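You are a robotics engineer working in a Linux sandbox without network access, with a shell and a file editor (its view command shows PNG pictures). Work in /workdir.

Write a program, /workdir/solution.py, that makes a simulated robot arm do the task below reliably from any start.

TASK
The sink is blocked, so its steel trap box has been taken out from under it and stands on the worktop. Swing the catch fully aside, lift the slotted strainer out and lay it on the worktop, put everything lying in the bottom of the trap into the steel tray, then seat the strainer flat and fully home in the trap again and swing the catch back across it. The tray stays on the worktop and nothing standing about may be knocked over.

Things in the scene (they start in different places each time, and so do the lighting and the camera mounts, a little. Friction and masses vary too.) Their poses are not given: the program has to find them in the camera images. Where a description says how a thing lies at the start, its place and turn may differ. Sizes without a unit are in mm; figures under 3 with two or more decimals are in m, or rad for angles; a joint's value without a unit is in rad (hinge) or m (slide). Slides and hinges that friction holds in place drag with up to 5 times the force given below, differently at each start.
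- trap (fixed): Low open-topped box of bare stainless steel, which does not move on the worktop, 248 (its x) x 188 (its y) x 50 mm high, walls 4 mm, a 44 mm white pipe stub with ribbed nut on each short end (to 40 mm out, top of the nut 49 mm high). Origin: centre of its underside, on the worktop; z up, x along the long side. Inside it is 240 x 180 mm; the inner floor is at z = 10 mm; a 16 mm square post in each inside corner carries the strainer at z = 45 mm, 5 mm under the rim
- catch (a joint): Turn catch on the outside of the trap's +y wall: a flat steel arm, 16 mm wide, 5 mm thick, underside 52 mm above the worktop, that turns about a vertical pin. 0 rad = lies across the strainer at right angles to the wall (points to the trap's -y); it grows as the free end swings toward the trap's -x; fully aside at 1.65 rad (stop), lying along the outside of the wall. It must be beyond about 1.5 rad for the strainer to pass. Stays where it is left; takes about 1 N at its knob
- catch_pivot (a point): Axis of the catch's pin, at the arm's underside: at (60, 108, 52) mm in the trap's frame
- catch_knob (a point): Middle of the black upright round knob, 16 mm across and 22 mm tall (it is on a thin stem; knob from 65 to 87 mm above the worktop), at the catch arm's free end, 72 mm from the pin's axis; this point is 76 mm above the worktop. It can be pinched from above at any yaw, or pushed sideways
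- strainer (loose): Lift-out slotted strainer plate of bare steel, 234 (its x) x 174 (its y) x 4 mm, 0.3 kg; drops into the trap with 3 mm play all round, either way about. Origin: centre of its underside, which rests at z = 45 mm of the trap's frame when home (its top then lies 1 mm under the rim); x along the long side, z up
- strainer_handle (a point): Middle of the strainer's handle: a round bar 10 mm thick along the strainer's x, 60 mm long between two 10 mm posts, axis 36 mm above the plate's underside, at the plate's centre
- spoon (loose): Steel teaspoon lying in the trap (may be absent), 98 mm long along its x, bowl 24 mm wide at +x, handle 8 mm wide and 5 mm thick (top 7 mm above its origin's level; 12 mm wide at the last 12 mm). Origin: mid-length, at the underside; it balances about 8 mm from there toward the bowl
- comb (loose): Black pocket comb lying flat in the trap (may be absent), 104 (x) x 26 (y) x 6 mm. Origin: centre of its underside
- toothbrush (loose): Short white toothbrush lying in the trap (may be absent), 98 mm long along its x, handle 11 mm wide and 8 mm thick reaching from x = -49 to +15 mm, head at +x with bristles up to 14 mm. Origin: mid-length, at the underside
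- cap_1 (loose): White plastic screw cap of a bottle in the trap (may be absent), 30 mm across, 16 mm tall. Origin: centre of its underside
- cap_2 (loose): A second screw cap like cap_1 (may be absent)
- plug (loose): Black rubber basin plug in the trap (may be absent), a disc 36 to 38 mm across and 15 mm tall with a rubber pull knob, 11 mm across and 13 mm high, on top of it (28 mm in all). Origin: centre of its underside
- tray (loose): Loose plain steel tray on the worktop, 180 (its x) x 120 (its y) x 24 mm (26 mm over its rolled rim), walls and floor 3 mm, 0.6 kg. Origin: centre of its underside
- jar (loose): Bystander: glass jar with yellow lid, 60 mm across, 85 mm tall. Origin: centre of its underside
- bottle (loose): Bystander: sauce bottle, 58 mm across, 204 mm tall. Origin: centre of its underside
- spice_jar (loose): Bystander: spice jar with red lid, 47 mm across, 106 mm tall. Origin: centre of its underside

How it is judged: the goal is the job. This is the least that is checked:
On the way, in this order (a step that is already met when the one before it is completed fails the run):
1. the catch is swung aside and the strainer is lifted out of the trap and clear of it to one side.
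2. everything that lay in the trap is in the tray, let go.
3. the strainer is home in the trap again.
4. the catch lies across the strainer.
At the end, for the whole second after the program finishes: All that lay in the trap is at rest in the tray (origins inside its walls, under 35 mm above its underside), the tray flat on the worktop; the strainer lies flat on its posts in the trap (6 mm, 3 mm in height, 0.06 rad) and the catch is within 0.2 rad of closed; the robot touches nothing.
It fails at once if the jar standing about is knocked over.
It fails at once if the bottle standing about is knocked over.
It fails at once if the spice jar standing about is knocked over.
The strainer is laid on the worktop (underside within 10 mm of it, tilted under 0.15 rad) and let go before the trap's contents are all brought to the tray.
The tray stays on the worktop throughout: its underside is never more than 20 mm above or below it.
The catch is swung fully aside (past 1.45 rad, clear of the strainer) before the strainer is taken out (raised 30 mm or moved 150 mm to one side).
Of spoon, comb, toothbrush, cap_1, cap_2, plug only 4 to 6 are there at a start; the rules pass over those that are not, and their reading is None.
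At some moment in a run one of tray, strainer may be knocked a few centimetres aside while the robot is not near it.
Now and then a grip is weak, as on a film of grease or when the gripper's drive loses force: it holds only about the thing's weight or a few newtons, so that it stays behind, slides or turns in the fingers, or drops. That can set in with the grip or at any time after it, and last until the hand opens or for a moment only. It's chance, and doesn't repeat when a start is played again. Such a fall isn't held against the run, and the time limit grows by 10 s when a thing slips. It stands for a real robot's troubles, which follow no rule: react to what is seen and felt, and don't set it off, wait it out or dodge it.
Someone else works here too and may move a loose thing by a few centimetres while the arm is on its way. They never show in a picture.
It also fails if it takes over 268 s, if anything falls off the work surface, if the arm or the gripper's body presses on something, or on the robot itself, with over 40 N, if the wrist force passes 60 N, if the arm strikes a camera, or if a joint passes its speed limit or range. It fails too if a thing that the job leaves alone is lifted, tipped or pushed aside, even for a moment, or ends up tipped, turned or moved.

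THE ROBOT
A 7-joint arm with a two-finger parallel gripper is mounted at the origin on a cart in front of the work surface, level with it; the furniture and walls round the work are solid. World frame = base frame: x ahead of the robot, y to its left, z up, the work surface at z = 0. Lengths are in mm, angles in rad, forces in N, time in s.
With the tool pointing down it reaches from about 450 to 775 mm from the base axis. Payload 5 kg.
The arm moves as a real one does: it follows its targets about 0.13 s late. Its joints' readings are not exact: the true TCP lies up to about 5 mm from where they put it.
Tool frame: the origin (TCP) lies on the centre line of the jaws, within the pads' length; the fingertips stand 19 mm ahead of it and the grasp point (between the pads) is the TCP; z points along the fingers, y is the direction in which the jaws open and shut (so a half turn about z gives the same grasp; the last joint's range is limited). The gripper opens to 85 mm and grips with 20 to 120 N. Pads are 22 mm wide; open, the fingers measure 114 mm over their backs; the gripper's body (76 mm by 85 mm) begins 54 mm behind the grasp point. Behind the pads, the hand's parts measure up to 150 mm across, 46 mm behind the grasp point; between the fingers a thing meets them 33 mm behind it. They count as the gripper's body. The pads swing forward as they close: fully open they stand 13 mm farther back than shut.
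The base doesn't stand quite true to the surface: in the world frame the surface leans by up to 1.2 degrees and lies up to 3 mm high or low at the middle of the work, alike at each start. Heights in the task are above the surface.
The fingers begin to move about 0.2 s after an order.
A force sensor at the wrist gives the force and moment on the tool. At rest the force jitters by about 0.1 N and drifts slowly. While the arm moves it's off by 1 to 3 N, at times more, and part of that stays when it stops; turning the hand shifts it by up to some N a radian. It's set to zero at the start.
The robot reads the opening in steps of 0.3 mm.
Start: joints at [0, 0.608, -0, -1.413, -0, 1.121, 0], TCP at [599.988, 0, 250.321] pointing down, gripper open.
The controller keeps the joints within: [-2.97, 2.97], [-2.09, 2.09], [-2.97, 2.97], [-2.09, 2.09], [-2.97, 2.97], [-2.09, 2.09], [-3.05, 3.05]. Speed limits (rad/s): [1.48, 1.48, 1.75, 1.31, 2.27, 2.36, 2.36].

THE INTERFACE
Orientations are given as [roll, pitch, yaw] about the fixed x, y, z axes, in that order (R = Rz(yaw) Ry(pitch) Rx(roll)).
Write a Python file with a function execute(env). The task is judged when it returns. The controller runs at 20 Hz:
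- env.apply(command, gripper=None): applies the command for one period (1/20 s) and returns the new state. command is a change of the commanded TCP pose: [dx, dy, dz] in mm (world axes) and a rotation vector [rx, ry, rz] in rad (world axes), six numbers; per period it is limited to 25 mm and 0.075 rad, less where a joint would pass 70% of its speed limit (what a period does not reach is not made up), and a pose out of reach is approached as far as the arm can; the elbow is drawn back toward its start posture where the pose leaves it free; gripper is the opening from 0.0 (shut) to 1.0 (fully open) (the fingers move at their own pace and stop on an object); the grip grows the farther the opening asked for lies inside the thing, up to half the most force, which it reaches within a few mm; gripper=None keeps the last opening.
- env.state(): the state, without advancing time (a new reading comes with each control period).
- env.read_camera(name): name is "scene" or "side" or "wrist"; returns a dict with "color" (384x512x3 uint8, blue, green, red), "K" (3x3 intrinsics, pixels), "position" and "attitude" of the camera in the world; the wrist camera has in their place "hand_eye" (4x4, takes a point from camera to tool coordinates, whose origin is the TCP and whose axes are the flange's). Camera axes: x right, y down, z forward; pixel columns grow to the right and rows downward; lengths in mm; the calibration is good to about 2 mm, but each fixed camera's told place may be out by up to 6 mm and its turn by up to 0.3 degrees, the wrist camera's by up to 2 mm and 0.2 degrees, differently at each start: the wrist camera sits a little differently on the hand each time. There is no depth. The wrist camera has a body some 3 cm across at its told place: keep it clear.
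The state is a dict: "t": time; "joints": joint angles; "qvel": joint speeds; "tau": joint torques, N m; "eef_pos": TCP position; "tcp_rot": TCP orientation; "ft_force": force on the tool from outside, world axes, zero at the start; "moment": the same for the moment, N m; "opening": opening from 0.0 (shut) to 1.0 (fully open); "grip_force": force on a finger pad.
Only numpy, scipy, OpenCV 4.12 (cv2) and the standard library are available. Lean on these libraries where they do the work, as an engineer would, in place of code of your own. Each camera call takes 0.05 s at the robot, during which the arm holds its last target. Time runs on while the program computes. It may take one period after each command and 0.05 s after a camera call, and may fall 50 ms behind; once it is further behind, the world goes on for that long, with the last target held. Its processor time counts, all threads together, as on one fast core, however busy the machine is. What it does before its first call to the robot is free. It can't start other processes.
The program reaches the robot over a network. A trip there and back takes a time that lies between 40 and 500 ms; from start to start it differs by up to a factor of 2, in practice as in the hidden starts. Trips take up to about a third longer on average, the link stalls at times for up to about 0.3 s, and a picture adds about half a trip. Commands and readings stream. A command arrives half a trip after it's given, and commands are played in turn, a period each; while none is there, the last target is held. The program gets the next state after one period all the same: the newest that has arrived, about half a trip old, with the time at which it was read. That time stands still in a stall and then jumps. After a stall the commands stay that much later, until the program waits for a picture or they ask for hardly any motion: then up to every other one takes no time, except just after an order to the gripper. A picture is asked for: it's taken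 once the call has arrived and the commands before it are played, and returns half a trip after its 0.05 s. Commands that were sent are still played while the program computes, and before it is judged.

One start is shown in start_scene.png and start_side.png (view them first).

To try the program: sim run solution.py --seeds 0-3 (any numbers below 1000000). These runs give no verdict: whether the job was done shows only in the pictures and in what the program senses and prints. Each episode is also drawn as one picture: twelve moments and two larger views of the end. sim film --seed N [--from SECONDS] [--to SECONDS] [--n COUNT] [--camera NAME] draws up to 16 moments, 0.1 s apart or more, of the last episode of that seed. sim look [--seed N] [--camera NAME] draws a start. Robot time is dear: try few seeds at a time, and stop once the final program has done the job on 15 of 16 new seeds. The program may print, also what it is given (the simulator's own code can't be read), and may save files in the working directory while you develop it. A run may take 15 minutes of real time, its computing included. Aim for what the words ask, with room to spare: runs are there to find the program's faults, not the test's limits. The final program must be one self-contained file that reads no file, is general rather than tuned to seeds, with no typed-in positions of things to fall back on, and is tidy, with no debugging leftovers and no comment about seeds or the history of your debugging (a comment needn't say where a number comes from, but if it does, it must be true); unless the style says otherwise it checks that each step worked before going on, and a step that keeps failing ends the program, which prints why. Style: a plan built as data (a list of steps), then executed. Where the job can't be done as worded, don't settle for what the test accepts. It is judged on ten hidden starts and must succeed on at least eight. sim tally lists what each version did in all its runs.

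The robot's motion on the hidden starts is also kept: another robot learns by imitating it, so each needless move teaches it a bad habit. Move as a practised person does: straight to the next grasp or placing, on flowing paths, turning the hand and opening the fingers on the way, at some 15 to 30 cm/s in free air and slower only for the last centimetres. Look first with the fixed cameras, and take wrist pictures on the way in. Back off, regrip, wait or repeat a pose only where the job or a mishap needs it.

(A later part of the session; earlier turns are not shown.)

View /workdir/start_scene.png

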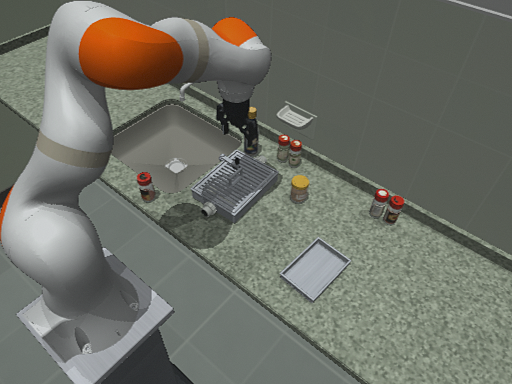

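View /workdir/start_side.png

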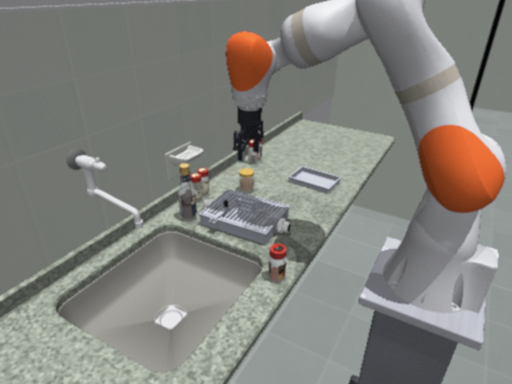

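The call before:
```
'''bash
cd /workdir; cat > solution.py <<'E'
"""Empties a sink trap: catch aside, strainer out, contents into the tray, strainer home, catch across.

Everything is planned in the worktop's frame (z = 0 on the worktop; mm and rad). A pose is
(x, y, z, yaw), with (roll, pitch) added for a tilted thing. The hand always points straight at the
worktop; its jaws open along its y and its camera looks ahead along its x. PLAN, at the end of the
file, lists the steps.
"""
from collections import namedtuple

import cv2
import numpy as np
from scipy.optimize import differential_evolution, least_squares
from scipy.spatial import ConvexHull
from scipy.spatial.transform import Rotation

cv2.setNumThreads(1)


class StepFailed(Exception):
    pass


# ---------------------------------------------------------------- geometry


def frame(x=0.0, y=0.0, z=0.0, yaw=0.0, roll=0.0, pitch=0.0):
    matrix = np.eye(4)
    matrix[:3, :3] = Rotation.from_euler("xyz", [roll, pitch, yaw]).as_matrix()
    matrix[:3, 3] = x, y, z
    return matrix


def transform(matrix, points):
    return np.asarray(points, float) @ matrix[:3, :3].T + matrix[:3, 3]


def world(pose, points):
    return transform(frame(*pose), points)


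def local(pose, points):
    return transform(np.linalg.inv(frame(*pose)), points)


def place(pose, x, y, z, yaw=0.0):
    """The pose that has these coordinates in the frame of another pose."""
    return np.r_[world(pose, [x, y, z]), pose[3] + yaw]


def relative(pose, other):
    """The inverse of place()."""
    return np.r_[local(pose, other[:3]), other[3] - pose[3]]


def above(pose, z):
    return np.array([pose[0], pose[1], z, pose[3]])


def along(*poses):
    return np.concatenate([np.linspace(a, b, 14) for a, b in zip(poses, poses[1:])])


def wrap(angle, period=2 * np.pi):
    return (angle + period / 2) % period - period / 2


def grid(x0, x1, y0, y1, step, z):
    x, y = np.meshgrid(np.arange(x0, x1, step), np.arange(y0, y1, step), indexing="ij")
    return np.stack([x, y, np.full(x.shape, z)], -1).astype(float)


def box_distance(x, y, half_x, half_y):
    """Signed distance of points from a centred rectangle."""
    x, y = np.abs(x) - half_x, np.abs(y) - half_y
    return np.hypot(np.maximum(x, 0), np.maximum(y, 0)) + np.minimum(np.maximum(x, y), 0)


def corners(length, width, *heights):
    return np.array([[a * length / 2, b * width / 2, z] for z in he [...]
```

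    plate = cv2.morphologyEx(np.uint8(share < 0.45), cv2.MORPH_OPEN, np.ones((2, 2)))
    plate = cv2.morphologyEx(plate, cv2.MORPH_CLOSE, cv2.getStructuringElement(cv2.MORPH_ELLIPSE, (13, 13)))
    gain = np.where(known, 2.0 * plate - 1, 0)

    def cost(shift):
        pose = resting_pose(*guess[[0, 1, 3]] + shift, posts)
        return 0.02 * np.sum((shift * [1, 1, 100]) ** 2) - gain[picture.cover([world(pose, STRAINER_HULL)])].sum()

    found = differential_evolution(cost, [(-110, 110), (-110, 110), (-0.6, 0.6)], x0=np.zeros(3), popsize=12,
                                   maxiter=35, tol=1e-3, polish=False, rng=np.random.default_rng(0))
    return resting_pose(*guess[[0, 1, 3]] + found.x, posts)


# ---------------------------------------------------------------- seeing the small things
# An outline is a list of parts; a part has one row per edge point: x, y, direction of the outward normal.


def arc_part(x, radius, first, last, count=8):
    angles = np.linspace(first, last, count, endpoint=False)
    return np.c_[x + radius * np.cos(angles), radius * np.sin(angles), angles]


def ring_parts(x, radius, count):
    return [arc_part(x, radius, a, a + 2 * np.pi / count) for a in np.arange(count) * 2 * np.pi / count]


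def side_parts(x0, x1, half, count=8):
    return [np.c_[np.linspace(x0, x1, count), np.full(count, side * half), np.full(count, side * np.pi / 2)]
            for side in (-1, 1)]


def end_parts(x, half, count=3):
    return [np.c_[np.full(count, side * x), np.linspace(-half, half, count), np.full(count, (1 - side) * np.pi / 2)]
            for side in (-1, 1)]


def merged(parts, turn=0.0):
    """One part made of several; a half turn makes the step in brightness go the other way."""
    return [np.concatenate(parts) + [0, 0, turn]]


COMB = side_parts(-48, -3, 12.5) + side_parts(3, 48, 12.5) + merged(end_parts(52, 8))
TOOTHBRUSH = (side_parts(-45, -17, 5.2) + side_parts(-14, 13, 5.2)
              + merged(end_parts(48.5, 2.5) + side_parts(18, 22, 3.5, 2) + side_parts(28, 45, 6, 3)))
SPOON = (side_parts(-34, 22, 2.9, 14) + ring_parts(37, 6.2, 2)
         + merged(side_parts(-34, 22, 5) + [arc_part(37, 11.5, -2.4, 2.8, 14)], np.pi))

# levels: heights at which the outline shows; contrast: step in log brightness going into the thing;
# turns: the angle after which it looks the same again; score: the least that counts as a match.
Look = namedtuple("Look", "size outline levels blur contrast turns score")
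LOOKS = {
    "comb": Look((104, 26, 6), COMB, (4,), 2.0, -0.6, np.pi, 0.45),
    "plug": Look((38, 38, 28), ring_parts(0, 18.5, 4), (1, 15), 2.0, -0.6, 0, 0.55),
    "cap": Look((30, 30, 16), ring_parts(0, 14.5, 4), (1, 16), 1.2, 0.12, 0, 0.62),
    "toothbrush": Look((98, 11, 14), TOOTHBRUSH, (5,), 1.2, 0.12, 2 * np.pi, 0.46),
    "spoon": Look((98, 8, 7), SPOON, (2, 6), 0.9, 0.03, 2 * np.pi, 0.42),
}
CAP_ON_EDGE = Look((30, 17, 30), side_parts(-11, 11, 8) + merged(end_parts(14, 5)), (15, 28), 1.2, 0.12, np.pi, 0.6)
PLATE = Look(STRAINER_SIZE, merged(side_parts(-10, 100, 86.7, 20) + end_parts(116.7, 65, 16)[1:]), (4,), 0.8, 0.1, np.pi, 0.4)
DIRECTIONS = 16


def edge_responses(view, look):
    """For each direction, how much each cell looks like the thing's edge with that outward normal."""
    hidden = np.isnan(view)
    smooth = cv2.GaussianBlur(cv2.log(np.where(hidden, np.float32(100), view) + 8), (0, 0), look.blur)
    gx, gy = (cv2.Sobel(smooth, cv2.CV_32F, *order, scale=-0.31 * look.blur / look.contrast) for order in ((0, 1), (1, 0)))
    hidden = cv2.dilate(hidden.astype(np.uint8), np.ones((int(2 * look.blur + 1) * 2 + 1,) * 2)) > 0
    if look.contrast > 0 and look is not PLATE:
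        brushing = np.ma.median(np.ma.array(gy, mask=hidden)[::5], axis=0).filled(0)
        gy -= np.where((~hidden).sum(0) > 130, brushing, 0)
    size = cv2.magnitude(gx, gy) + 1e-6
    strength = np.where(hidden, 0, 1 / (size * size * np.sqrt(size * size + 0.5)))
    responses = np.empty((DIRECTIONS,) + view.shape, np.float32)
    for k in range(DIRECTIONS // 2):
        slope = cv2.addWeighted(gx, np.cos(2 * np.pi * k / DIRECTIONS), gy, np.sin(2 * np.pi * k / DIRECTIONS), 0)
        responses[k] = strength * slope * slope * slope
        responses[k + DIRECTIONS // 2] = -responses[k]
    responses[:, hidden] = 0.15
    return responses


def match_outline(responses, outline, window, yaws):
    """Best (score, row, column, yaw) of an outline whose origin lies within a window of cells."""
    i0, i1, j0, j1 = window
    best = (-np.inf, i0, j0, 0)
    for yaw in yaws:
        cos, sin = np.cos(yaw), np.sin(yaw)
        parts = []
        for part in outline:
            cells = np.round(np.c_[part[:, 0] * cos - part[:, 1] * sin, part[:, 0] * sin + part[:, 1] * cos,
                                   (part[:, 2] + yaw) * DIRECTIONS / (2 * np.pi)]).astype(int)
            total = np.zeros((i1 - i0, j1 - j0), np.float32)
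            for i, j, direction in cells.tolist():
                total += responses[direction % DIRECTIONS, i0 + i:i1 + i, j0 + j:j1 + j]
            parts.append(total / len(part))
        score = 0.7 * sum(parts) / len(parts) + 0.3 * np.minimum.reduce(parts)
        i, j = np.unravel_index(score.argmax(), score.shape)
        if score[i, j] > best[0]:
            best = (score[i, j], i0 + i, j0 + j, yaw)
    return best


def match_look(picture, basin, look, others=(), near=None, leeway=(45, 0.42)):
    """Best (score, pose) of a thing on a basin's floor, anywhere or near a pose, but not where others lie."""
    pad, limits = int(np.hypot(*look.size[:2]) / 2) + 8, np.array([basin.half_x, basin.half_y])
    low, high, yaws = -limits + 5, limits - 5, np.arange(0, look.turns or 0.01, 0.08)
    if near is not None:
        centre = np.clip(local(basin.pose, near[:3])[:2], low, high).astype(int)
        low, high = np.maximum(low, centre - leeway[0]), np.minimum(high, centre + leeway[0])
        if look.turns:
            yaws = near[3] - basin.pose[3] + np.linspace(-leeway[1], leeway[1], 13)
    origin, shape = low - pad, tuple((high - low + 2 * pad + 1).tolist())
    eye = local(basin.pose, picture.pose[:3, 3])
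    responses = []
    for level in look.levels:
        view = picture.plan_view(picture.grey, place(basin.pose, *origin, basin.floor + level), shape)
        for axis, cells in enumerate((view, view.T)):
            position = origin[axis] + np.arange(len(cells))
            at_rim = position + (eye[axis] - position) * max(basin.rim - basin.floor - level, 0) / (eye[2] - basin.floor - level)
            cells[(np.abs(position) > limits[axis] + 2) | (np.abs(at_rim) > limits[axis])] = np.nan
        responses.append(edge_responses(view, look))
    responses = np.maximum.reduce(responses)
    taken = np.zeros(shape, np.uint8)
    for other in others:
        for x, y, radius, _ in thing_posts(other):
            cell = np.round(local(basin.pose, [x, y, 0])[:2] - origin).astype(int)
            cv2.circle(taken, cell[::-1].tolist(), int(radius + 1), 1, -1)
    responses[:, taken > 0] = 0
    score, i, j, yaw = match_outline(responses, look.outline, (pad, shape[0] - pad, pad, shape[1] - pad), yaws)
    if look.turns:
        score, i, j, yaw = match_outline(responses, look.outline, (i - 2, i + 3, j - 2, j + 3), yaw + np.arange(-4, 5) * 0.012)
    return score, place(basin.pose, origin[0] + i, origin[1] + j, basin.floor, yaw)


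def find_thing(picture, basin, name, others=(), near=None, look=None, ease=0.0):
    look = look or LOOKS[name]
    score, pose = match_look(picture, basin, look, others, near)
    print("   match", name, round(float(score), 2), np.round(relative(basin.pose, pose), 2))
    return Thing(name, pose, *look.size) if score > look.score - ease else None


def find_stray(picture, name):
    """The largest small patch that is not worktop, in a picture from which all known things have been hidden."""
    corner, shape = (FRONT_EDGE + 8, -760, 6, 0), (int(BACK_EDGE - FRONT_EDGE) - 20, int(SINK_EDGE) + 750)
    black = np.isnan(picture.chroma) & ~np.isnan(picture.grey)
    lack = np.where(black, 0.08, np.nan_to_num(picture.levels[1] - picture.chroma)).astype(np.float32)
    lack = cv2.GaussianBlur(np.nan_to_num(picture.plan_view(lack, corner, shape)), (0, 0), 1.5)
    mask = cv2.morphologyEx(np.uint8(lack > 0.034), cv2.MORPH_OPEN, np.ones((4, 4)))
    mask = cv2.morphologyEx(mask, cv2.MORPH_CLOSE, np.ones((5, 5)))
    length, width, height = LOOKS[name].size
    patches = cv2.findContours(mask, cv2.RETR_EXTERNAL, cv2.CHAIN_APPROX_SIMPLE)[0]
    for patch in sorted(patches, key=cv2.contourArea, reverse=True):
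        (x, y), sides, angle = cv2.minAreaRect(np.ascontiguousarray(patch[..., ::-1]))
        if cv2.contourArea(patch) > 220 and 0.5 * length < max(sides) < length + 30 and min(sides) < 52:
            yaw = np.radians(angle) + (sides[1] > sides[0]) * np.pi / 2
            pose = np.array([corner[0] + x, corner[1] + y, 0, yaw])
            return Thing(name, pose, max(sides), min(sides) if length < 50 else width, height)
    return None


# ---------------------------------------------------------------- room to move
# An obstacle is a set of upright posts, one per row: x, y, radius, height of the top.


def posts_at(pose, posts):
    posts = np.array(posts, float)
    posts[:, [0, 1, 3]] = world(pose, posts[:, [0, 1, 3]])
    return posts


def fence(pose, length, width, radius, top):
    ends = corners(length, width, top)
    line = np.concatenate([np.linspace(a, b, int(np.linalg.norm(b - a) / 7), endpoint=False)
                           for a, b in zip(ends, np.roll(ends, -1, 0))])
    return posts_at(pose, np.insert(line, 2, radius, axis=1))


def thing_posts(thing):
    end = (thing.length - thing.width) / 2
    posts = [[x, 0, thing.width / 2, thing.height] for x in np.linspace(-end, end, int(end / 3) + 1 + (end > 0))]
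    if thing.name == "spoon":
        posts += [[x, 0, 12, thing.height] for x in (-37, 37)]
    return posts_at(thing.pose, posts)


def posts_of(things):
    return np.concatenate([np.empty((0, 4))] + [thing_posts(thing) for thing in things])


def offsets_from(poses, posts):
    """Each post's x, y and top in the frame of each pose."""
    poses = np.atleast_2d(poses)
    dx, dy = posts[:, 0] - poses[:, :1], posts[:, 1] - poses[:, 1:2]
    cos, sin = np.cos(poses[:, 3:4]), np.sin(poses[:, 3:4])
    return dx * cos + dy * sin, dy * cos - dx * sin, posts[:, 3] - poses[:, 2:3]


def gap_to(sideways, rise):
    """Distance to a post that is so far off sideways and whose top is so far above a part's underside."""
    return np.where(rise < 0, np.hypot(np.maximum(sideways, 0), rise), sideways)


def hand_clearance(poses, opening, posts):
    x, y, rise = offsets_from(poses, posts)
    tip, gap = tip_reach(opening), opening / 2
    tiers = [(0, 11, gap + 8), (12, 11, gap + 14.5), (38, 12, gap + 19), (44, 19, gap + 33),
             (60, 20, max(gap + 33, 55)), (72, 39, max(gap + 33, 68))]
    gaps = [gap_to(box_distance(x, y, half_x, half_y) - posts[:, 2], rise + tip - height)
            for height, half_x, half_y in tiers]
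    camera_and_wrist = [(77, 24, 22, 102), (45, 14, 25, 110), (0, 0, 55, 140), (0, 0, 90, 200)]
    gaps += [gap_to(np.hypot(x - cx, y - cy) - radius - posts[:, 2], rise - height)
             for cx, cy, radius, height in camera_and_wrist]
    return np.min(gaps, axis=(0, 2))


def box_clearance(poses, size, posts):
    x, y, rise = offsets_from(poses, posts)
    return gap_to(box_distance(x, y, size[0] / 2, size[1] / 2) - posts[:, 2], rise).min(1)


def is_round(thing):
    return thing.length < thing.width + 7


def plan_grasp(thing, posts, yaws):
    """A hand pose and opening with room for the fingers and little turning from and to the given yaws."""
    best = (np.inf, None, None, None)
    grasps = np.concatenate([turns_of(place(thing.pose, shift, 0, 0), np.pi / 12 if is_round(thing) else np.pi)
                             for shift in ((0, -12, 12, -24, 24) if thing.length > 60 else (0,))])
    effort = (np.abs(grasps[:, 3] - yaws[0]) + np.abs(wrap(grasps[:, 3] - yaws[1], np.pi))
              + np.linalg.norm(grasps[:, :2] - thing.pose[:2], axis=1) / 6)
    posts = posts[np.hypot(*(posts[:, :2] - thing.pose[:2]).T) < np.where(posts[:, 3] > 100, 200, 110)]
    posts = np.r_[posts, [[0, 0, 1, 0]]]
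    for play, penalty in ((16, 0), (11, 2), (7, 5)):
        opening = thing.width + play
        grasps[:, 2] = thing.pose[2] + tip_reach(thing.width) + (1.5 if thing.height < 15 else 4.0)
        room = hand_clearance(grasps, opening, posts)
        cost = effort + penalty + 0.3 * np.maximum(9 - room, 0) + 2 * np.maximum(4 - room, 0)
        if cost.min() < best[0]:
            best = (cost.min(), grasps[cost.argmin()].copy(), opening, room[cost.argmin()])
    print("   grasp", np.round(best[1], 2), best[2], round(best[3], 1))
    return best[1:]


# ---------------------------------------------------------------- the job


class Job:
    """What the robot knows about the scene, and the actions and checks that the plan is made of."""

    def __init__(self, env):
        self.arm = Arm(env)
        self.levels, self.scene_error = {}, np.zeros(2)
        self.trap = self.tray = self.bystanders = self.catch = None
        self.strainer, self.strainer_sure = None, True
        self.bar_in_hand = np.r_[-BAR_GRIP, 0, 0, 0]
        self.loose = []  # things still to be put in the tray
        self.stowed = []  # things in the tray, with poses in the tray's frame
        self.lost_at = None  # where the hand was when it missed or lost the thing it is dealing with
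        self.tray_in_doubt = False

    # ---- what is where

    def look(self, name="wrist"):
        picture = self.arm.picture(name)
        picture.levels = self.levels.get(name)
        if name == "scene":
            picture.pose[:2, 3] -= self.scene_error
        return picture

    def survey(self):
        scene, side, wrist = self.look("scene"), self.look("side"), self.look()
        scene.measure_levels()
        rough = search_box(scene, TRAP_SIZE, (420, 760, -350, SINK_EDGE), np.arange(-0.64, 0.65, 0.08))
        self.levels = {"scene": scene.measure_levels(rough), "wrist": wrist.measure_levels(rough)}
        from_afar, _ = fit_outline(scene, rough, TRAP_HULL)
        self.trap, support = fit_outline(wrist, from_afar, TRAP_HULL, reaches=(14, 5, 3))
        if support < 15:
            raise StepFailed("the trap is not to be seen")
        error = from_afar[:2] - self.trap[:2]
        scene.pose[:2, 3] -= error
        self.scene_error += error
        rough = search_box(scene, TRAY_SIZE, (400, 760, -650, 100), np.arange(0, np.pi, 0.12), [(self.trap, 330, 220)])
        self.tray, support = fit_outline(scene, rough, TRAY_HULL)
        if support < 8:
            raise StepFailed("the tray is not to be seen")
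        self.bystanders = find_bystanders(scene, side)
        self.catch = catch_angle(wrist, self.trap)
        self.strainer = np.r_[above(self.trap, SEAT), 0, 0]

    def trap_basin(self):
        return Basin(self.trap, 120, 90, 10, 52)

    def tray_basin(self):
        return Basin(self.tray, 87, 57, 3, 26)

    def tray_contents(self):
        return [thing._replace(pose=place(self.tray, *thing.pose)) for thing in self.stowed]

    def trap_posts(self):
        parts = [[a * 112, b * 82, 11.5, SEAT] for a in (-1, 1) for b in (-1, 1)]
        parts += [[-148, 0, 24, 49], [148, 0, 24, 49], [60, 108, 14, 62]]
        knob = [[*knob_place(self.trap, self.catch)[:2], 8, 87]]
        return np.r_[fence(self.trap, 244, 184, 3.5, 52), posts_at(self.trap, parts), knob]

    def tray_posts(self):
        return fence(self.tray, 177, 117, 3, 26)

    def obstacles(self):
        handle = posts_at(self.strainer, [[x, 0, 6, BAR + 5] for x in range(-35, 36, 10)])
        plate = fence(self.strainer, 226, 166, 4, 4)[::2]
        return np.r_[self.trap_posts(), self.tray_posts(), handle, plate, self.bystanders]

    def hide_known(self, picture, strainer=True):
        """Leaves only what should be bare worktop in the picture."""
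        bodies = [world(self.trap, corners(256, 196, 0, 53)), world(self.trap, corners(336, 58, 0, 52)),
                  world(self.trap, corners(106, 40, 30, 64, 0) + [27, 110, 0]),
                  knob_place(self.trap, self.catch) + corners(22, 22, 55, 89), world(self.tray, corners(190, 130, 0, 28))]
        bodies += [corners(2 * radius + 12, 2 * radius + 12, 0, top + 4) + [x, y, 0] for x, y, radius, top in self.bystanders]
        bodies += [world(self.strainer, corners(242, 182, 0, 6))] if strainer else []
        picture.hide(bodies)
        top = [[x, y, 0] for x in (FRONT_EDGE + 5, BACK_EDGE) for y in (-1000, SINK_EDGE - 5)]
        picture.grey[~picture.cover([top])] = picture.chroma[~picture.cover([top])] = np.nan
        return picture

    def find_tray(self, picture):
        """Updates the tray's pose; if it has been pushed, what is in it may have slid."""
        pose = find_box(picture, self.tray, TRAY_SIZE, TRAY_HULL, [(self.trap, 256, 196), (self.strainer, 234, 174)])
        if pose is not None:
            print("   tray shift", np.round(pose - self.tray, 2))
            self.tray_in_doubt |= bool(self.stowed) and np.hypot(*(pose - self.tray)[:2]) > 7
            self.tray = pose
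        return pose is not None

    # ---- getting about

    def travel(self, goal, opening=None, then=(), stop=None):
        """Up, across and down in one motion, as low as the things in between allow."""
        arm, posts, goal = self.arm, self.obstacles(), within_reach(goal)
        if np.abs((goal - arm.pose) * [1, 1, 1, 100]).max() < 1 and not then:
            return True
        widest, margin = max(arm.opening, opening or 0), 24 if arm.holding() else 16
        for height in np.arange(max(min(arm.pose[2], goal[2]), 60), 270, 8):
            up, over = (within_reach(above(pose, max(height, pose[2]))) for pose in (arm.pose, goal))
            tall = posts[posts[:, 3] > height - 60]
            if not len(tall) or hand_clearance(along(up, over), widest, tall).min() > margin:
                break
        legs = [Leg(up, 220, 30)] if up[2] > arm.pose[2] + 1 else []
        legs += [Leg(over, blend=30, opening=opening)]
        legs += [Leg(goal, 220, 20)] if over[2] > goal[2] + 1 else []
        return arm.move(*legs, *then, stop=stop)

    def look_down(self, pose, z, back=0.0, opening=None):
        """A wrist picture from over a pose and somewhat short of it, higher if the hand needs the room."""
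        view = within_reach(above(place(pose, -back, 0, 0), z))
        while view[2] < 260 and hand_clearance(view, opening or self.arm.opening, self.bystanders)[0] < 14:
            view[2] += 10
        self.travel(view, opening)
        return self.look()

    # ---- the catch

    def swing_catch(self, end):
        arm = self.arm

        def arc(hold):
            angles = np.linspace(self.catch, end + np.sign(end - self.catch) * hold.overshoot, 20)
            yaws = self.trap[3] + np.interp(angles, (CATCH_SHUT, CATCH_ASIDE), hold[:2])
            return np.c_[knob_place(self.trap, angles, 92), yaws]

        hold = max(KNOB_HOLDS, key=lambda hold: min(hand_clearance(arc(hold), 28, self.bystanders).min(), 12))
        poses = arc(hold)
        self.travel(above(poses[0], 128), 28, then=[Leg(above(poses[0], 108), 160), Leg(poses[0], 80)])
        arm.grip(hold.opening)
        arm.move(*[Leg(pose, 150, 5) for pose in poses[1:]], stop=lambda: np.linalg.norm(arm.force) > 28)
        arm.grip(27)
        self.catch = end

    def look_at_lid(self, opening):
        """From over the strainer's handle, where the catch and three sides of the trap are in view."""
        picture = self.look_down(self.trap, 145, opening=opening)
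        self.catch = catch_angle(picture, self.trap)
        print("   catch", round(self.catch, 3))
        return picture

    def catch_is_aside(self):
        pose, support = fit_outline(self.look_at_lid(32), self.trap, TRAP_HULL, reaches=(5, 3))
        if support > 25:
            self.trap += 0.6 * (pose - self.trap)
        return self.catch > 1.55

    def catch_is_across(self):
        self.look_at_lid(27)
        return abs(self.catch) < 0.14

    # ---- the strainer

    def strainer_is_flat(self):
        return self.strainer[2] < 3 and np.abs(self.strainer[4:]).max() < 0.04

    def locate_strainer(self):
        """Looks for the strainer from high up after it has slipped or was not where it had been left."""
        view = nearest_turn(self.strainer[:4], self.arm.pose[3])
        picture = self.look_down(view, 235, 45, 60)
        supports = np.r_[self.trap_posts()[:-1], self.tray_posts(), posts_at(self.trap, fence((0, 0, 0, 0), 228, 168, 1, 10)[::6])]
        pose = find_fallen_strainer(self.hide_known(picture, strainer=False), self.strainer, supports)
        flat, support = fit_outline(picture, np.r_[above(pose, 0), 0, 0], STRAINER_HULL, (10, 10, 0, 0.05, 0, 0))
        self.strainer, self.strainer_sure = flat if pose[2] < 8 and support > 25 else pose, True
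        print("   strainer located", np.round(self.strainer, 2), np.round(pose, 2), support)

    def grasp_strainer(self):
        """Starts closing the fingers on the handle of the strainer, wherever it lies."""
        arm = self.arm
        if self.strainer_sure and self.strainer_is_flat():
            picture = self.look_down(nearest_turn(self.strainer[:4], self.trap[3]), 130, -8, 40)
            pose = find_box(picture, self.strainer, STRAINER_SIZE, STRAINER_HULL, [(self.trap, 256, 196), (self.tray, 184, 124)])
            self.strainer_sure = pose is not None
            print("   strainer", self.strainer, pose)
            if self.strainer_sure:
                self.strainer = np.r_[pose, 0, 0]
        if not self.strainer_sure:
            self.locate_strainer()
        bar = nearest_turn(place(self.strainer, 0, 0, BAR), self.trap[3])
        hand = within_reach(place(bar, *BAR_GRIP))
        askew = np.abs(self.strainer[4:]).max() > 0.01 or self.strainer[2] > SEAT + 1
        if np.hypot(*(hand - arm.pose)[:2]) > 60 or abs(hand[3] - arm.pose[3]) > 0.6 or arm.pose[2] > 200:
            self.travel(above(hand, hand[2] + 50), 44)
        if not arm.lower(hand, 20 if askew else 70):
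            self.strainer_sure = False
            raise StepFailed("the fingers met something over the strainer's handle")
        tilt = self.strainer[4:] * np.cos(bar[3] - self.strainer[3])
        self.bar_in_hand[[0, 2, 4, 5]] = *relative(hand, bar)[[0, 2]], *tilt
        arm.ordered = 0
        arm.send(arm.pose)

    def plate_in_hand(self):
        """Pose of the held plate's middle in the hand's frame."""
        return np.r_[world(self.bar_in_hand, [0, 0, -BAR]), self.bar_in_hand[3:]]

    def plate_route(self, goal):
        """Hand poses that take the plate to the goal: straight, round the things standing about, or over them."""
        hang = -world(self.plate_in_hand(), STRAINER_HULL)[:, 2].min()

        def room(*route):
            return box_clearance(along(*route) - [0, 0, hang + 15, 0], np.add(STRAINER_SIZE, [10, 0, 0]), self.bystanders).min()

        for underside, margin in ((76, 22), (76, 14), (122, 14)):
            up, over = (within_reach(above(pose, max(underside + hang, pose[2]))) for pose in (self.arm.pose, goal))
            vias = [up + share * (over - up) - [back, 0, 0, 0]
                    for back in range(20, 181, 20) for share in (0.5, 0.3, 0.7, 0.15, 0.85, 0.03, 0.97)]
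            routes = [[up, over]] + [[up, via, over] for via in vias if np.hypot(*via[:2]) > 445]
            routes.sort(key=lambda route: np.linalg.norm(np.diff(route, axis=0)[:, :2], axis=1).sum())
            wanted = min(margin, room(up, up) - 2, room(over, over) - 2)
            for route in routes:
                if room(*route) > wanted:
                    return route
        raise StepFailed("there is no free way for the strainer")

    def carry_strainer(self, goal):
        """Takes the strainer to a hand pose and sees there how it sits in the fingers; False if that is unclear."""
        arm, route = self.arm, self.plate_route(goal)
        arm.grip(0)
        legs = [Leg(above(arm.pose, arm.pose[2] + 12), 70), Leg(route[0], 200, 16)] if route[0][2] > arm.pose[2] + 14 else [Leg(route[0])]
        legs += [Leg(pose, 250, 35) for pose in route[1:]] + [Leg(goal, 200)] * int(route[-1][2] > goal[2] + 1)
        rest = arm.force
        carried = arm.holding() and arm.move(*legs, stop=lambda: arm.empty() or np.linalg.norm(arm.force - rest) > 25)
        picture = self.look() if carried else None
        if not carried or arm.empty():
            self.let_go_of_strainer(sure=False)
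            raise StepFailed("the strainer did not come along in the fingers")
        picture.pose = np.linalg.inv(frame(*arm.pose)) @ picture.pose
        pose, support = fit_outline(picture, self.bar_in_hand, STRAINER_HULL - [0, 0, BAR], (8, 2, 8, 0.01, 0.1, 0.1), (14, 6, 3))
        print("   in hand", np.round(pose, 3), round(support))
        if support > 20:
            self.bar_in_hand = pose
        return support > 20

    def let_go_of_strainer(self, sure):
        plate = self.plate_in_hand()
        self.strainer = np.r_[place((*self.arm.measured()[:3, 3], self.arm.pose[3]), *plate[:4]), 0, 0]
        self.strainer_sure = sure and self.arm.holding()
        self.arm.grip(26)

    def hand_for_plate(self, pose):
        """The hand pose that brings the held strainer to a level pose."""
        yaw = pose[3] - self.bar_in_hand[3]
        return place((pose[0], pose[1], pose[2] + BAR, yaw), *-self.bar_in_hand[:3])

    def choose_site(self):
        """The nearest free piece of worktop with room to spare, if it can be off the way from trap to tray."""
        sites = np.stack(np.meshgrid(np.arange(400, 680, 8), np.arange(-700, 0, 8), 0,
                                     self.trap[3] + np.arange(-1.4, 1.41, 0.2)), -1).reshape(-1, 4)
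        cos, sin = np.abs(np.cos(sites[:, 3])), np.abs(np.sin(sites[:, 3]))
        reach, edge = np.hypot(sites[:, 0], sites[:, 1]), sites[:, 0] - 117 * cos - 87 * sin - FRONT_EDGE
        from_trap, from_tray = (np.hypot(*(sites[:, :2] - pose[:2]).T) for pose in (self.trap, self.tray))
        keep = (reach > 470) & (reach < 790) & (edge > -35) & (from_trap > 190) & (from_tray > 155)
        sites, reach, edge, from_trap = sites[keep], reach[keep], edge[keep], from_trap[keep]
        gaps = np.array([box_clearance(sites, STRAINER_SIZE, posts)
                         for posts in (self.tray_posts()[::2], self.bystanders, self.trap_posts()[::2])])
        lane = np.c_[along(self.trap, self.tray)[:, :2], np.full((14, 2), 20)]
        cost = (from_trap + 80 * np.abs(sites[:, 3] - self.trap[3]) + 250 * (box_clearance(sites, STRAINER_SIZE, lane) < 0)
                + 12 * np.maximum([[45], [50], [25]] - gaps, 0).sum(0) + 30 * np.maximum(24 - gaps, 0).sum(0)
                + 4 * np.maximum(15 - edge, 0) + 4 * np.maximum(reach - 735, 0) + 8 * np.maximum(reach - 765, 0))
        cost[gaps.min(0) < 8] = np.inf
        if not np.isfinite(cost).any():
            raise StepFailed("there is no free place for the strainer")
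        print("   site", sites[cost.argmin()], gaps[:, cost.argmin()])
        return sites[cost.argmin()]

    def lay_strainer(self):
        arm = self.arm
        if arm.empty():
            self.grasp_strainer()
        self.find_tray(self.look("scene"))
        site = self.choose_site()
        hang = -world(self.plate_in_hand(), STRAINER_HULL)[:, 2].min()
        seen = self.carry_strainer(above(self.hand_for_plate(site), hang + 48))
        if box_clearance(site, STRAINER_SIZE, self.tray_posts())[0] < 40:
            self.find_tray(self.look("scene"))
            if box_clearance(site, STRAINER_SIZE, self.tray_posts())[0] < 6:
                raise StepFailed("the tray has been pushed under the strainer")
        level = seen and np.abs(self.bar_in_hand[4:]).max() < 0.03
        goal = above(arm.pose, self.hand_for_plate(above(site, 1.0))[2])
        if seen:
            down = arm.lower(goal, 50 if level else 25, 14 if level else 25)
        else:
            down = arm.lower(above(goal, goal[2] + 20), 25, 20) and arm.lower(goal, 6, 12)
        if not down and arm.pose[2] > goal[2] + 22:
            raise StepFailed("something is in the way under the strainer")
        self.let_go_of_strainer(sure=down and level)
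        self.strainer[2] = 0

    def strainer_is_laid(self):
        if not self.strainer_sure:
            self.locate_strainer()
        return self.strainer_is_flat()

    def seat_strainer(self):
        arm = self.arm
        if arm.empty():
            self.grasp_strainer()
        hover = above(self.hand_for_plate(self.trap), 150)
        if (np.abs(self.bar_in_hand[4:]).max() > 0.08 or not self.carry_strainer(hover)
                or np.abs(self.bar_in_hand[4:]).max() > 0.08):
            self.lay_strainer()
            raise StepFailed("the strainer sat crooked in the fingers and was laid down for a new grip")
        goal = self.hand_for_plate(above(self.trap, SEAT + 1.0))
        down = arm.lower(goal, 30)
        if not down:
            raise StepFailed("the strainer caught on the trap's rim")
        self.let_go_of_strainer(sure=True)

    def strainer_is_home(self):
        """The plate's edges must show within the walls, with the dark gap round them."""
        lid = Basin(self.trap, 135, 105, SEAT, 0)
        score, pose = match_look(self.look_at_lid(28), lid, PLATE, near=self.trap, leeway=(7, 0.05))
        overlap = (np.abs(local(self.trap, world(pose, STRAINER_HULL))[:, :2]) - [120, 90]).max()
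        home = score > PLATE.score and overlap < 1.2
        print("   home", round(float(score), 2), np.round(relative(self.trap, pose), 3), round(overlap, 1))
        self.strainer_sure = home
        return home

    # ---- the small things

    def list_contents(self):
        """Looks into the open trap, from the other side if it has looked before."""
        side = -1 if abs(self.arm.pose[3] - self.trap[3] - np.pi / 2) < 0.01 else 1
        picture = self.look_down(place(self.trap, -10 * side, 0, 0, side * np.pi / 2), 165, 35, 46)
        self.loose = []
        self.note_newcomers(picture, ("comb", "plug", "cap", "cap", "toothbrush", "spoon"))

    def note_newcomers(self, picture, names, ease=0.0):
        for name in names:
            if sum(thing.name == name for thing in self.loose + self.stowed) < len(SLOTS[name]):
                thing = find_thing(picture, self.trap_basin(), name, self.loose, ease=ease)
                self.loose += [thing] if thing else []

    def contents_are_listed(self):
        return len(self.loose) >= 4

    def see_again(self, picture, thing):
        """The thing as it lies in a new picture, or None."""
        if thing.pose[2] == 0:
            return find_stray(self.hide_known(picture), thing.name)
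        basin = self.trap_basin() if thing.pose[2] == self.trap_basin().floor else self.strainer_basin()
        others = [other for other in self.loose if other is not thing]
        look = CAP_ON_EDGE if thing.name == "cap" and not is_round(thing) else None
        return find_thing(picture, basin, thing.name, others, thing.pose, look, 0.05)

    def strainer_basin(self):
        return Basin(place(self.strainer, 0, 0, 0, np.pi / 2), 87, 117, 4, 0)

    def search(self, thing):
        """Finds a thing that was missed or has dropped. Returns it, or None if it lies in the tray."""
        hand, name = self.lost_at, thing.name
        others = [other for other in self.loose if other is not thing]
        if self.strainer_sure:
            scene = self.look("scene")
            pose = find_box(scene, self.strainer, STRAINER_SIZE, STRAINER_HULL, [(self.trap, 256, 196), (self.tray, 184, 124)])
            self.strainer = self.strainer if pose is None else np.r_[pose, 0, 0]
        for spot, z in ((hand, 170), (above(self.trap, 0), 165), (self.tray, 140), (None, 150)):
            if spot is None:
                stray = find_stray(self.hide_known(self.look("scene")), name)
                if stray is None:
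                    break
                spot = stray.pose
            picture = self.look_down(np.r_[spot[:3], self.arm.pose[3]], z, 35, 46)
            self.find_tray(picture)
            for look in (None, CAP_ON_EDGE) if name == "cap" else (None,):
                found = find_thing(picture, self.trap_basin(), name, others, look=look, ease=0.03)
                if found:
                    return found
                found = find_thing(picture, self.tray_basin(), name, self.tray_contents(), look=look)
                if found:
                    self.stowed.append(found._replace(pose=relative(self.tray, found.pose)))
                    return None
            on_plate = box_clearance(self.strainer, (330, 270), np.array([[*hand[:2], 0, 99]]))[0] < 0
            found = on_plate and find_thing(picture, self.strainer_basin(), name)
            found = find_stray(self.hide_known(picture), name) or found
            if found:
                return found
        if box_clearance(self.tray, (200, 140), np.array([[*hand[:2], 0, 99]]))[0] > 0:
            raise StepFailed(f"the {name} is nowhere to be seen")
        self.stowed.append(thing._replace(pose=relative(self.tray, above(hand, 3))))
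        self.tray_in_doubt = True
        return None

    def replace(self, old, new):
        self.loose = [thing for thing in self.loose if thing is not old] + ([new] if new else [])
        return new

    def lose(self, reason):
        self.lost_at = np.r_[self.arm.measured()[:3, 3], self.arm.pose[3]]
        raise StepFailed(reason)

    def pick(self, thing):
        """Grasps a thing; returns its pose in the hand's frame."""
        arm = self.arm

        def plan():
            others = posts_of(other for other in self.loose if other is not thing)
            release_yaw = self.tray[3] + (thing.name == "cap") * np.pi / 2 if is_round(thing) else arm.pose[3]
            return plan_grasp(thing, np.r_[self.obstacles(), others], (arm.pose[3], release_yaw))

        hand, opening, _ = plan()
        picture = self.look_down(hand, 88, 26 if thing.length > 60 else 12, opening)
        seen = self.see_again(picture, thing)
        if seen is None:
            self.lose(f"the {thing.name} is not where it was seen")
        thing = self.replace(thing, seen)
        if thing.pose[2] > 0:
            self.note_newcomers(picture, ["spoon"], -0.1)
        hand, opening, room = plan()
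        if room < 0.5:
            raise StepFailed(f"the fingers have no room beside the {thing.name}")
        if abs(hand[3] - arm.pose[3]) > 0.5 or np.hypot(*(hand - arm.pose)[:2]) > 40:
            self.travel(above(hand, 88), opening)
        if not arm.lower(hand, 60 if room > 3 else 20, opening=opening):
            self.lose(f"the fingers met something beside the {thing.name}")
        arm.grip(0)
        print("   gripped", round(arm.opening, 1), np.round(arm.force, 1))
        if arm.empty():
            arm.grip(opening)
            self.lose(f"the fingers closed on nothing instead of the {thing.name}")
        held = relative(hand, thing.pose)
        return thing, np.array([held[0], 0, held[2], 0 if is_round(thing) else held[3]])

    def plan_release(self, thing, held):
        """A hand pose that sets the thing down in its slot, or as near to that as there is room, and its pose there."""
        arm, contents, opening = self.arm, posts_of(self.tray_contents()), self.arm.opening + 8
        slot = SLOTS[thing.name][min(sum(other.name == thing.name for other in self.stowed), len(SLOTS[thing.name]) - 1)]
        size = (thing.length, thing.length) if thing.length < 60 else (thing.length, max(thing.width, 24))
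        half_x, half_y = 87 - size[0] / 2 - 4, min(57 - size[1] / 2 - 4, 57 if thing.length < 60 else 36.5 - thing.width / 2)
        spots = np.r_[[[*slot, 3]], grid(-half_x, half_x, -half_y, half_y, 3, 3).reshape(-1, 3)]
        cost = np.hypot(*(spots[:, :2] - slot).T)
        spots = np.c_[world(self.tray, spots), np.full(len(spots), self.tray[3])]
        if len(contents):
            x, y, _ = offsets_from(spots, contents)
            gaps = box_distance(x, y, (size[0] - size[1]) / 2, 0) - size[1] / 2 - contents[:, 2]
            cost += 15 * np.maximum(2.5 - gaps.min(1), 0)
        spot = spots[cost.argmin()]
        under = contents[gaps[cost.argmin()] < 1, 3] if len(contents) else []
        spot[2] = max([3, *under, 19 * self.tray_in_doubt]) + (4.0 if thing.height < 15 else 2.5)
        for _ in range(12):
            turns = turns_of(spot, np.pi / 12 if is_round(thing) else np.pi)
            hands = np.array([place(turn, *-held[:3]) for turn in turns])
            room = hand_clearance(hands, opening, np.r_[self.obstacles(), contents])
            if room.max() > 2:
                break
            spot[2] += 2
        best = np.argmin(np.abs(hands[:, 3] - arm.pose[3]) + 0.5 * np.maximum(6 - room, 0) + 9 * (room < 2))
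        print("   release", np.round(relative(self.tray, spot), 1), round(room[best], 1))
        return within_reach(hands[best]), above(turns[best] + [0, 0, 0, held[3]], 3)

    def check_tray_contents(self, picture):
        """Finds what is in the tray anew after the tray has been pushed."""
        contents = self.tray_contents()
        seen = []
        for thing in contents:
            seen.append(find_thing(picture, self.tray_basin(), thing.name, [other for other in seen if other], thing.pose))
        self.stowed = [(new or old)._replace(pose=relative(self.tray, (new or old).pose)) for old, new in zip(contents, seen)]
        self.tray_in_doubt = not all(seen)

    def stow(self, thing, held):
        arm = self.arm
        hand, _ = self.plan_release(thing, held)
        if not self.travel(above(place(hand, -10, 0, 0), 105), stop=arm.empty):
            self.lose(f"the {thing.name} slipped from the fingers")
        picture = self.look()
        if not self.find_tray(picture):
            picture = self.look_down(np.r_[self.tray[:3], arm.pose[3]], 190, 35)
            if not self.find_tray(picture):
                raise StepFailed("the tray is not to be seen")
        if self.tray_in_doubt:
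            self.check_tray_contents(picture)
        hand, pose = self.plan_release(thing, held)
        down = arm.holding() and arm.lower(hand, 35 if self.tray_in_doubt else 70)
        kept = arm.holding()
        if kept:
            arm.grip(arm.opening + 9)
        if not (down and kept):
            self.lose(f"the {thing.name} did not go down cleanly in the tray")
        self.stowed.append(thing._replace(pose=relative(self.tray, pose)))
        self.replace(thing, None)

    def put_away(self, name=None):
        """Brings every loose thing of this name, or of any name, to the tray."""
        while not self.is_put_away(name):
            thing = [thing for thing in self.loose if name in (None, thing.name)][-1]
            if self.lost_at is not None:
                thing = self.replace(thing, self.search(thing))
                self.lost_at = None
            if thing:
                if self.arm.empty():
                    self.in_hand = self.pick(thing)
                self.stow(*self.in_hand)

    def is_put_away(self, name=None):
        return not any(name in (None, thing.name) for thing in self.loose)


# ---------------------------------------------------------------- the plan

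Step = namedtuple("Step", "title action check argument tries", defaults=(None, (), 5))

PLAN = [
    Step("find the trap, the tray and what stands about", Job.survey, tries=3),
    Step("swing the catch aside", lambda job: job.swing_catch(CATCH_ASIDE), Job.catch_is_aside),
    Step("lay the strainer on the worktop", Job.lay_strainer, Job.strainer_is_laid),
    Step("see what lies in the trap", Job.list_contents, Job.contents_are_listed, tries=3),
    *[Step(f"put any {name} in the tray", Job.put_away, Job.is_put_away, (name,)) for name in SLOTS],
    Step("put whatever is left in the tray", Job.put_away, Job.is_put_away),
    Step("seat the strainer in the trap", Job.seat_strainer, Job.strainer_is_home, tries=6),
    Step("swing the catch back across", lambda job: job.swing_catch(CATCH_SHUT), Job.catch_is_across),
]


def carry_out(step, job):
    """Tries a step until its check holds; returns None, or why the last try failed."""
    for _ in range(step.tries):
        try:
            step.action(job, *step.argument)
            if step.check is None or step.check(job, *step.argument):
                return None
            reason = "the check afterwards did not hold"
        except StepFailed as failure:
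            reason = str(failure)
        print(f"{job.arm.state['t']:.1f} s, {step.title}: {reason}")
    return reason


def execute(env):
    job = Job(env)
    for step in PLAN:
        reason = carry_out(step, job)
        if reason:
            print(f"Giving up: could not {step.title}: {reason}")
            return
        print(f"{job.arm.state['t']:.1f} s, done: {step.title}")
E
cd dev; sed -i 's/a.picture(n)/a.picture(n)/' lib.py
cat > t17.py <<'E'
from ds import *
sys.path.insert(0,'/workdir');import solution as S,io,contextlib
GT[14]['spoon']=(74,-33,1.62);GT[11]['spoon']=(73,-35,1.64);GT[22]['toothbrush']=(-71,-29,1.62)
import multiprocessing as mp
D=list(data(S))
def one(k):
    s,j,p=D[k];b=j.trap_basin();out='';t0=time.process_time()
    T={n:S.Thing(n.rstrip('2'),S.place(j.trap,x,y,10,a),*S.LOOKS[n.rstrip('2')].size) for n,(x,y,a) in GT[s].items()}
    for n in 'comb plug cap toothbrush spoon'.split():
        if n in T:
            sc,th=S.match_look(p,b,S.LOOKS[n],[t for m,t in T.items() if m!=n],T[n].pose,(15,.2));l=S.local(j.trap,th[:3]);out+=f"{n[:4]} {sc:.2f} ({l[0]-GT[s][n][0]:2.0f},{l[1]-GT[s][n][1]:2.0f})"
        else: out+=f"{n[:4]} "+' '*12
        order='comb plug cap cap2 toothbrush spoon'.split()
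        mask=[t._replace(width=t.width+4,length=t.length+4) if m.startswith(n) else t for m,t in T.items() if order.index(m)<=order.index(n)+(n=='cap')]
        sc,th=S.match_look(p,b,S.LOOKS[n],mask);l=S.local(j.trap,th[:3]);out+=f" F{sc:.2f} "+(f"({l[0]:4.0f},{l[1]:3.0f},{th[3]-j.trap[3]:.1f})|" if n in('spoon','toothbrush') else '|')
    return f'{s:2d} '+out+f'{time.process_time()-t0:.2f}'
for l in mp.Pool(4).map(one,range(len(D))): print(l)
for s in GT:
    if s==3: continue
    r=load(f'ex3_{s}');j=[d[1] for d in D if d[0]==s][0];p=pic(S,r['pics'][3])
    sc,pose=S.match_look(p,S.Basin(j.trap,135,105,45,0),S.PLATE,near=j.trap,leeway=(7,.05));print(s,sc,S.relative(j.trap,pose))
E
python3 t17.py
```

```text
 1 comb 0.67 ( 0, 0) F0.20 |plug 0.86 ( 1, 0) F0.39 |cap 0.90 ( 0, 0) F0.43 |toot 0.70 ( 0, 0) F0.33 ( 107,-19,1.6)|spoo 0.79 (-0,-1) F0.41 (  56, 84,-0.0)|0.50
 1 comb 0.53 (-1,-1) F0.27 |plug 0.81 ( 1, 1) F0.35 |cap 0.25 ( 7, 1) F0.49 |toot 0.63 ( 1,-2) F0.32 (  45,-33,4.6)|spoo 0.78 (-0,-1) F0.35 ( -97,-51,-0.0)|0.47
 1 comb 0.63 ( 0,-1) F0.25 |plug 0.80 ( 0, 0) F0.30 |cap 0.39 (-1, 0) F0.48 |toot 0.64 (-1, 1) F0.50 ( 111,-37,4.7)|spoo 0.68 (-1, 0) F0.39 ( -46,-79,0.0)|0.34
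 7 comb 0.87 ( 1, 0) F0.24 |plug 0.93 ( 0, 0) F0.41 |cap 0.85 ( 6, 1) F0.44 |toot              F0.34 ( 112, 26,4.7)|spoo 0.79 ( 1, 0) F0.36 (  74, 67,-0.0)|0.30
 7 comb 0.49 (-3, 0) F0.30 |plug 0.76 (-1,-2) F0.31 |cap 0.29 ( 7, 1) F0.39 |toot              F0.33 (  49,-83,3.1)|spoo 0.85 ( 1, 0) F0.36 ( -63,-85,3.0)|0.40
 7 comb 0.72 ( 1, 0) F0.24 |plug 0.74 ( 0,-2) F0.31 |cap 0.70 ( 0, 0) F0.49 |toot              F0.43 ( 110,-41,1.7)|spoo 0.80 ( 0, 1) F0.37 ( -75,-66,3.3)|0.43
11 comb              F0.26 |plug 0.93 (-1, 0) F0.25 |cap 0.92 (-2, 0) F0.48 |toot              F0.35 (-111,-25,1.6)|spoo 0.61 ( 0, 0) F0.39 ( -73,-65,3.2)|0.31
11 comb              F0.24 |plug 0.89 (-3,-3) F0.32 |cap 0.92 (-1, 0) F0.50 |toot              F0.34 (-112,-24,4.7)|spoo 0.68 ( 0, 0) F0.41 ( -74,-65,3.2)|0.33
11 comb              F0.26 |plug 0.89 (-3, 0) F0.26 |cap 0.90 ( 0,-1) F0.45 |toot              F0.35 (-108,-25,4.7)|spoo 0.64 ( 0, 1) F0.38 ( -74,-77,3.1)|0.41
14 comb              F0.21 |plug 0.86 (-1, 0) F0.20 |cap 0.90 ( 0, 1) F0.38 |toot 0.77 ( 0,-3) F0.32 (-113, 25,4.7)|spoo 0.62 ( 0,-0) F0.33 ( 109,-45,4.4)|0.38
14 comb              F0.20 |plug 0.84 (-2,-2) F0.26 |cap 0.30 ( 0, 0) F0.50 |toot 0.60 ( 0, 9) F0.31 (-113, 18,4.7)|spoo 0.54 (-1,-0) F0.34 (  55,-84,0.1)|0.45
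14 comb              F0.22 |plug 0.82 (-1, 1) F0.22 |cap 0.86 ( 1,-1) F0.48 |toot 0.77 ( 0,-1) F0.32 ( -10,-34,0.2)|spoo 0.78 ( 0,-0) F0.36 (-114,-37,4.8)|0.41
19 comb 0.82 ( 1, 1) F0.27 |plug 0.92 (-3, 0) F0.47 |cap 0.90 ( 0, 0) F0.47 |toot 0.78 ( 0,-1) F0.41 ( -38,-82,6.2)|spoo              F0.38 (   3,-83,3.2)|0.48
19 comb 0.64 (-2, 0) F0.29 |plug 0.41 (-10,-1) F0.40 |cap 0.70 ( 1,-0) F0.45 |toot 0.69 ( 1,-2) F0.34 (  47,-35,4.7)|spoo              F0.32 (  29,-47,4.6)|0.41
19 comb 0.79 ( 1, 0) F0.28 |plug 0.78 ( 0,-1) F0.35 |cap 0.69 ( 0, 0) F0.35 |toot 0.80 ( 0,-2) F0.34 (-112,-27,4.7)|spoo              F0.41 ( -63,-85,0.1)|0.37
22 comb 0.81 ( 1,-1) F0.25 |plug 0.94 ( 1, 0) F0.44 |cap 0.85 ( 7, 1) F0.43 |toot 0.39 ( 0,-15) F0.34 (-110,-13,1.6)|spoo 0.90 ( 0, 1) F0.41 (-109,-72,6.1)|0.43
22 comb 0.74 (-1,-1) F0.29 |plug 0.92 ( 1, 1) F0.42 |cap 0.29 (10, 1) F0.50 |toot 0.30 ( 1,-3) F0.51 (-113,-15,4.7)|spoo 0.80 ( 0,-0) F0.40 ( -58,-71,3.1)|0.45
22 comb 0.79 ( 1,-1) F0.25 |plug 0.85 ( 1, 0) F0.36 |cap 0.75 ( 4, 2) F0.43 |toot 0.56 ( 0,-9) F0.34 (-108,-13,4.7)|spoo 0.88 ( 0,-0) F0.38 ( -57,-61,3.4)|0.45
 3 comb              F0.21 |plug              F0.28 |cap 0.54 ( 0,-1) F0.47 |toot 0.72 ( 0, 0) F0.38 (  95, 80,6.2)|spoo 0.72 ( 0, 0) F0.49 ( -80, 42,6.3)|0.40
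 3 comb              F0.23 |plug              F0.20 |cap 0.26 ( 1,-7) F0.39 |toot 0.56 ( 1,-1) F0.39 ( -21,-72,2.7)|spoo 0.60 ( 0, 0) F0.37 ( -73, 60,3.0)|0.45
 3 comb              F0.20 |plug              F0.25 |cap 0.88 ( 1, 1) F0.36 |toot 0.82 ( 1, 0) F0.42 (  53, 82,3.1)|spoo 0.92 ( 0, 0) F0.47 (  62, 85,-0.0)|0.32
1 0.98249435 [-1.  0. 45.  0.]
7 0.99205965 [ 0. -1. 45.  0.]
11 0.9819995 [ 1.   -1.   45.    0.01]
14 0.95440763 [ 0. -1. 45.  0.]
19 0.9817591 [-1. -0. 45.  0.]
22 0.99184 [ 0.  1. 45.  0.]
```

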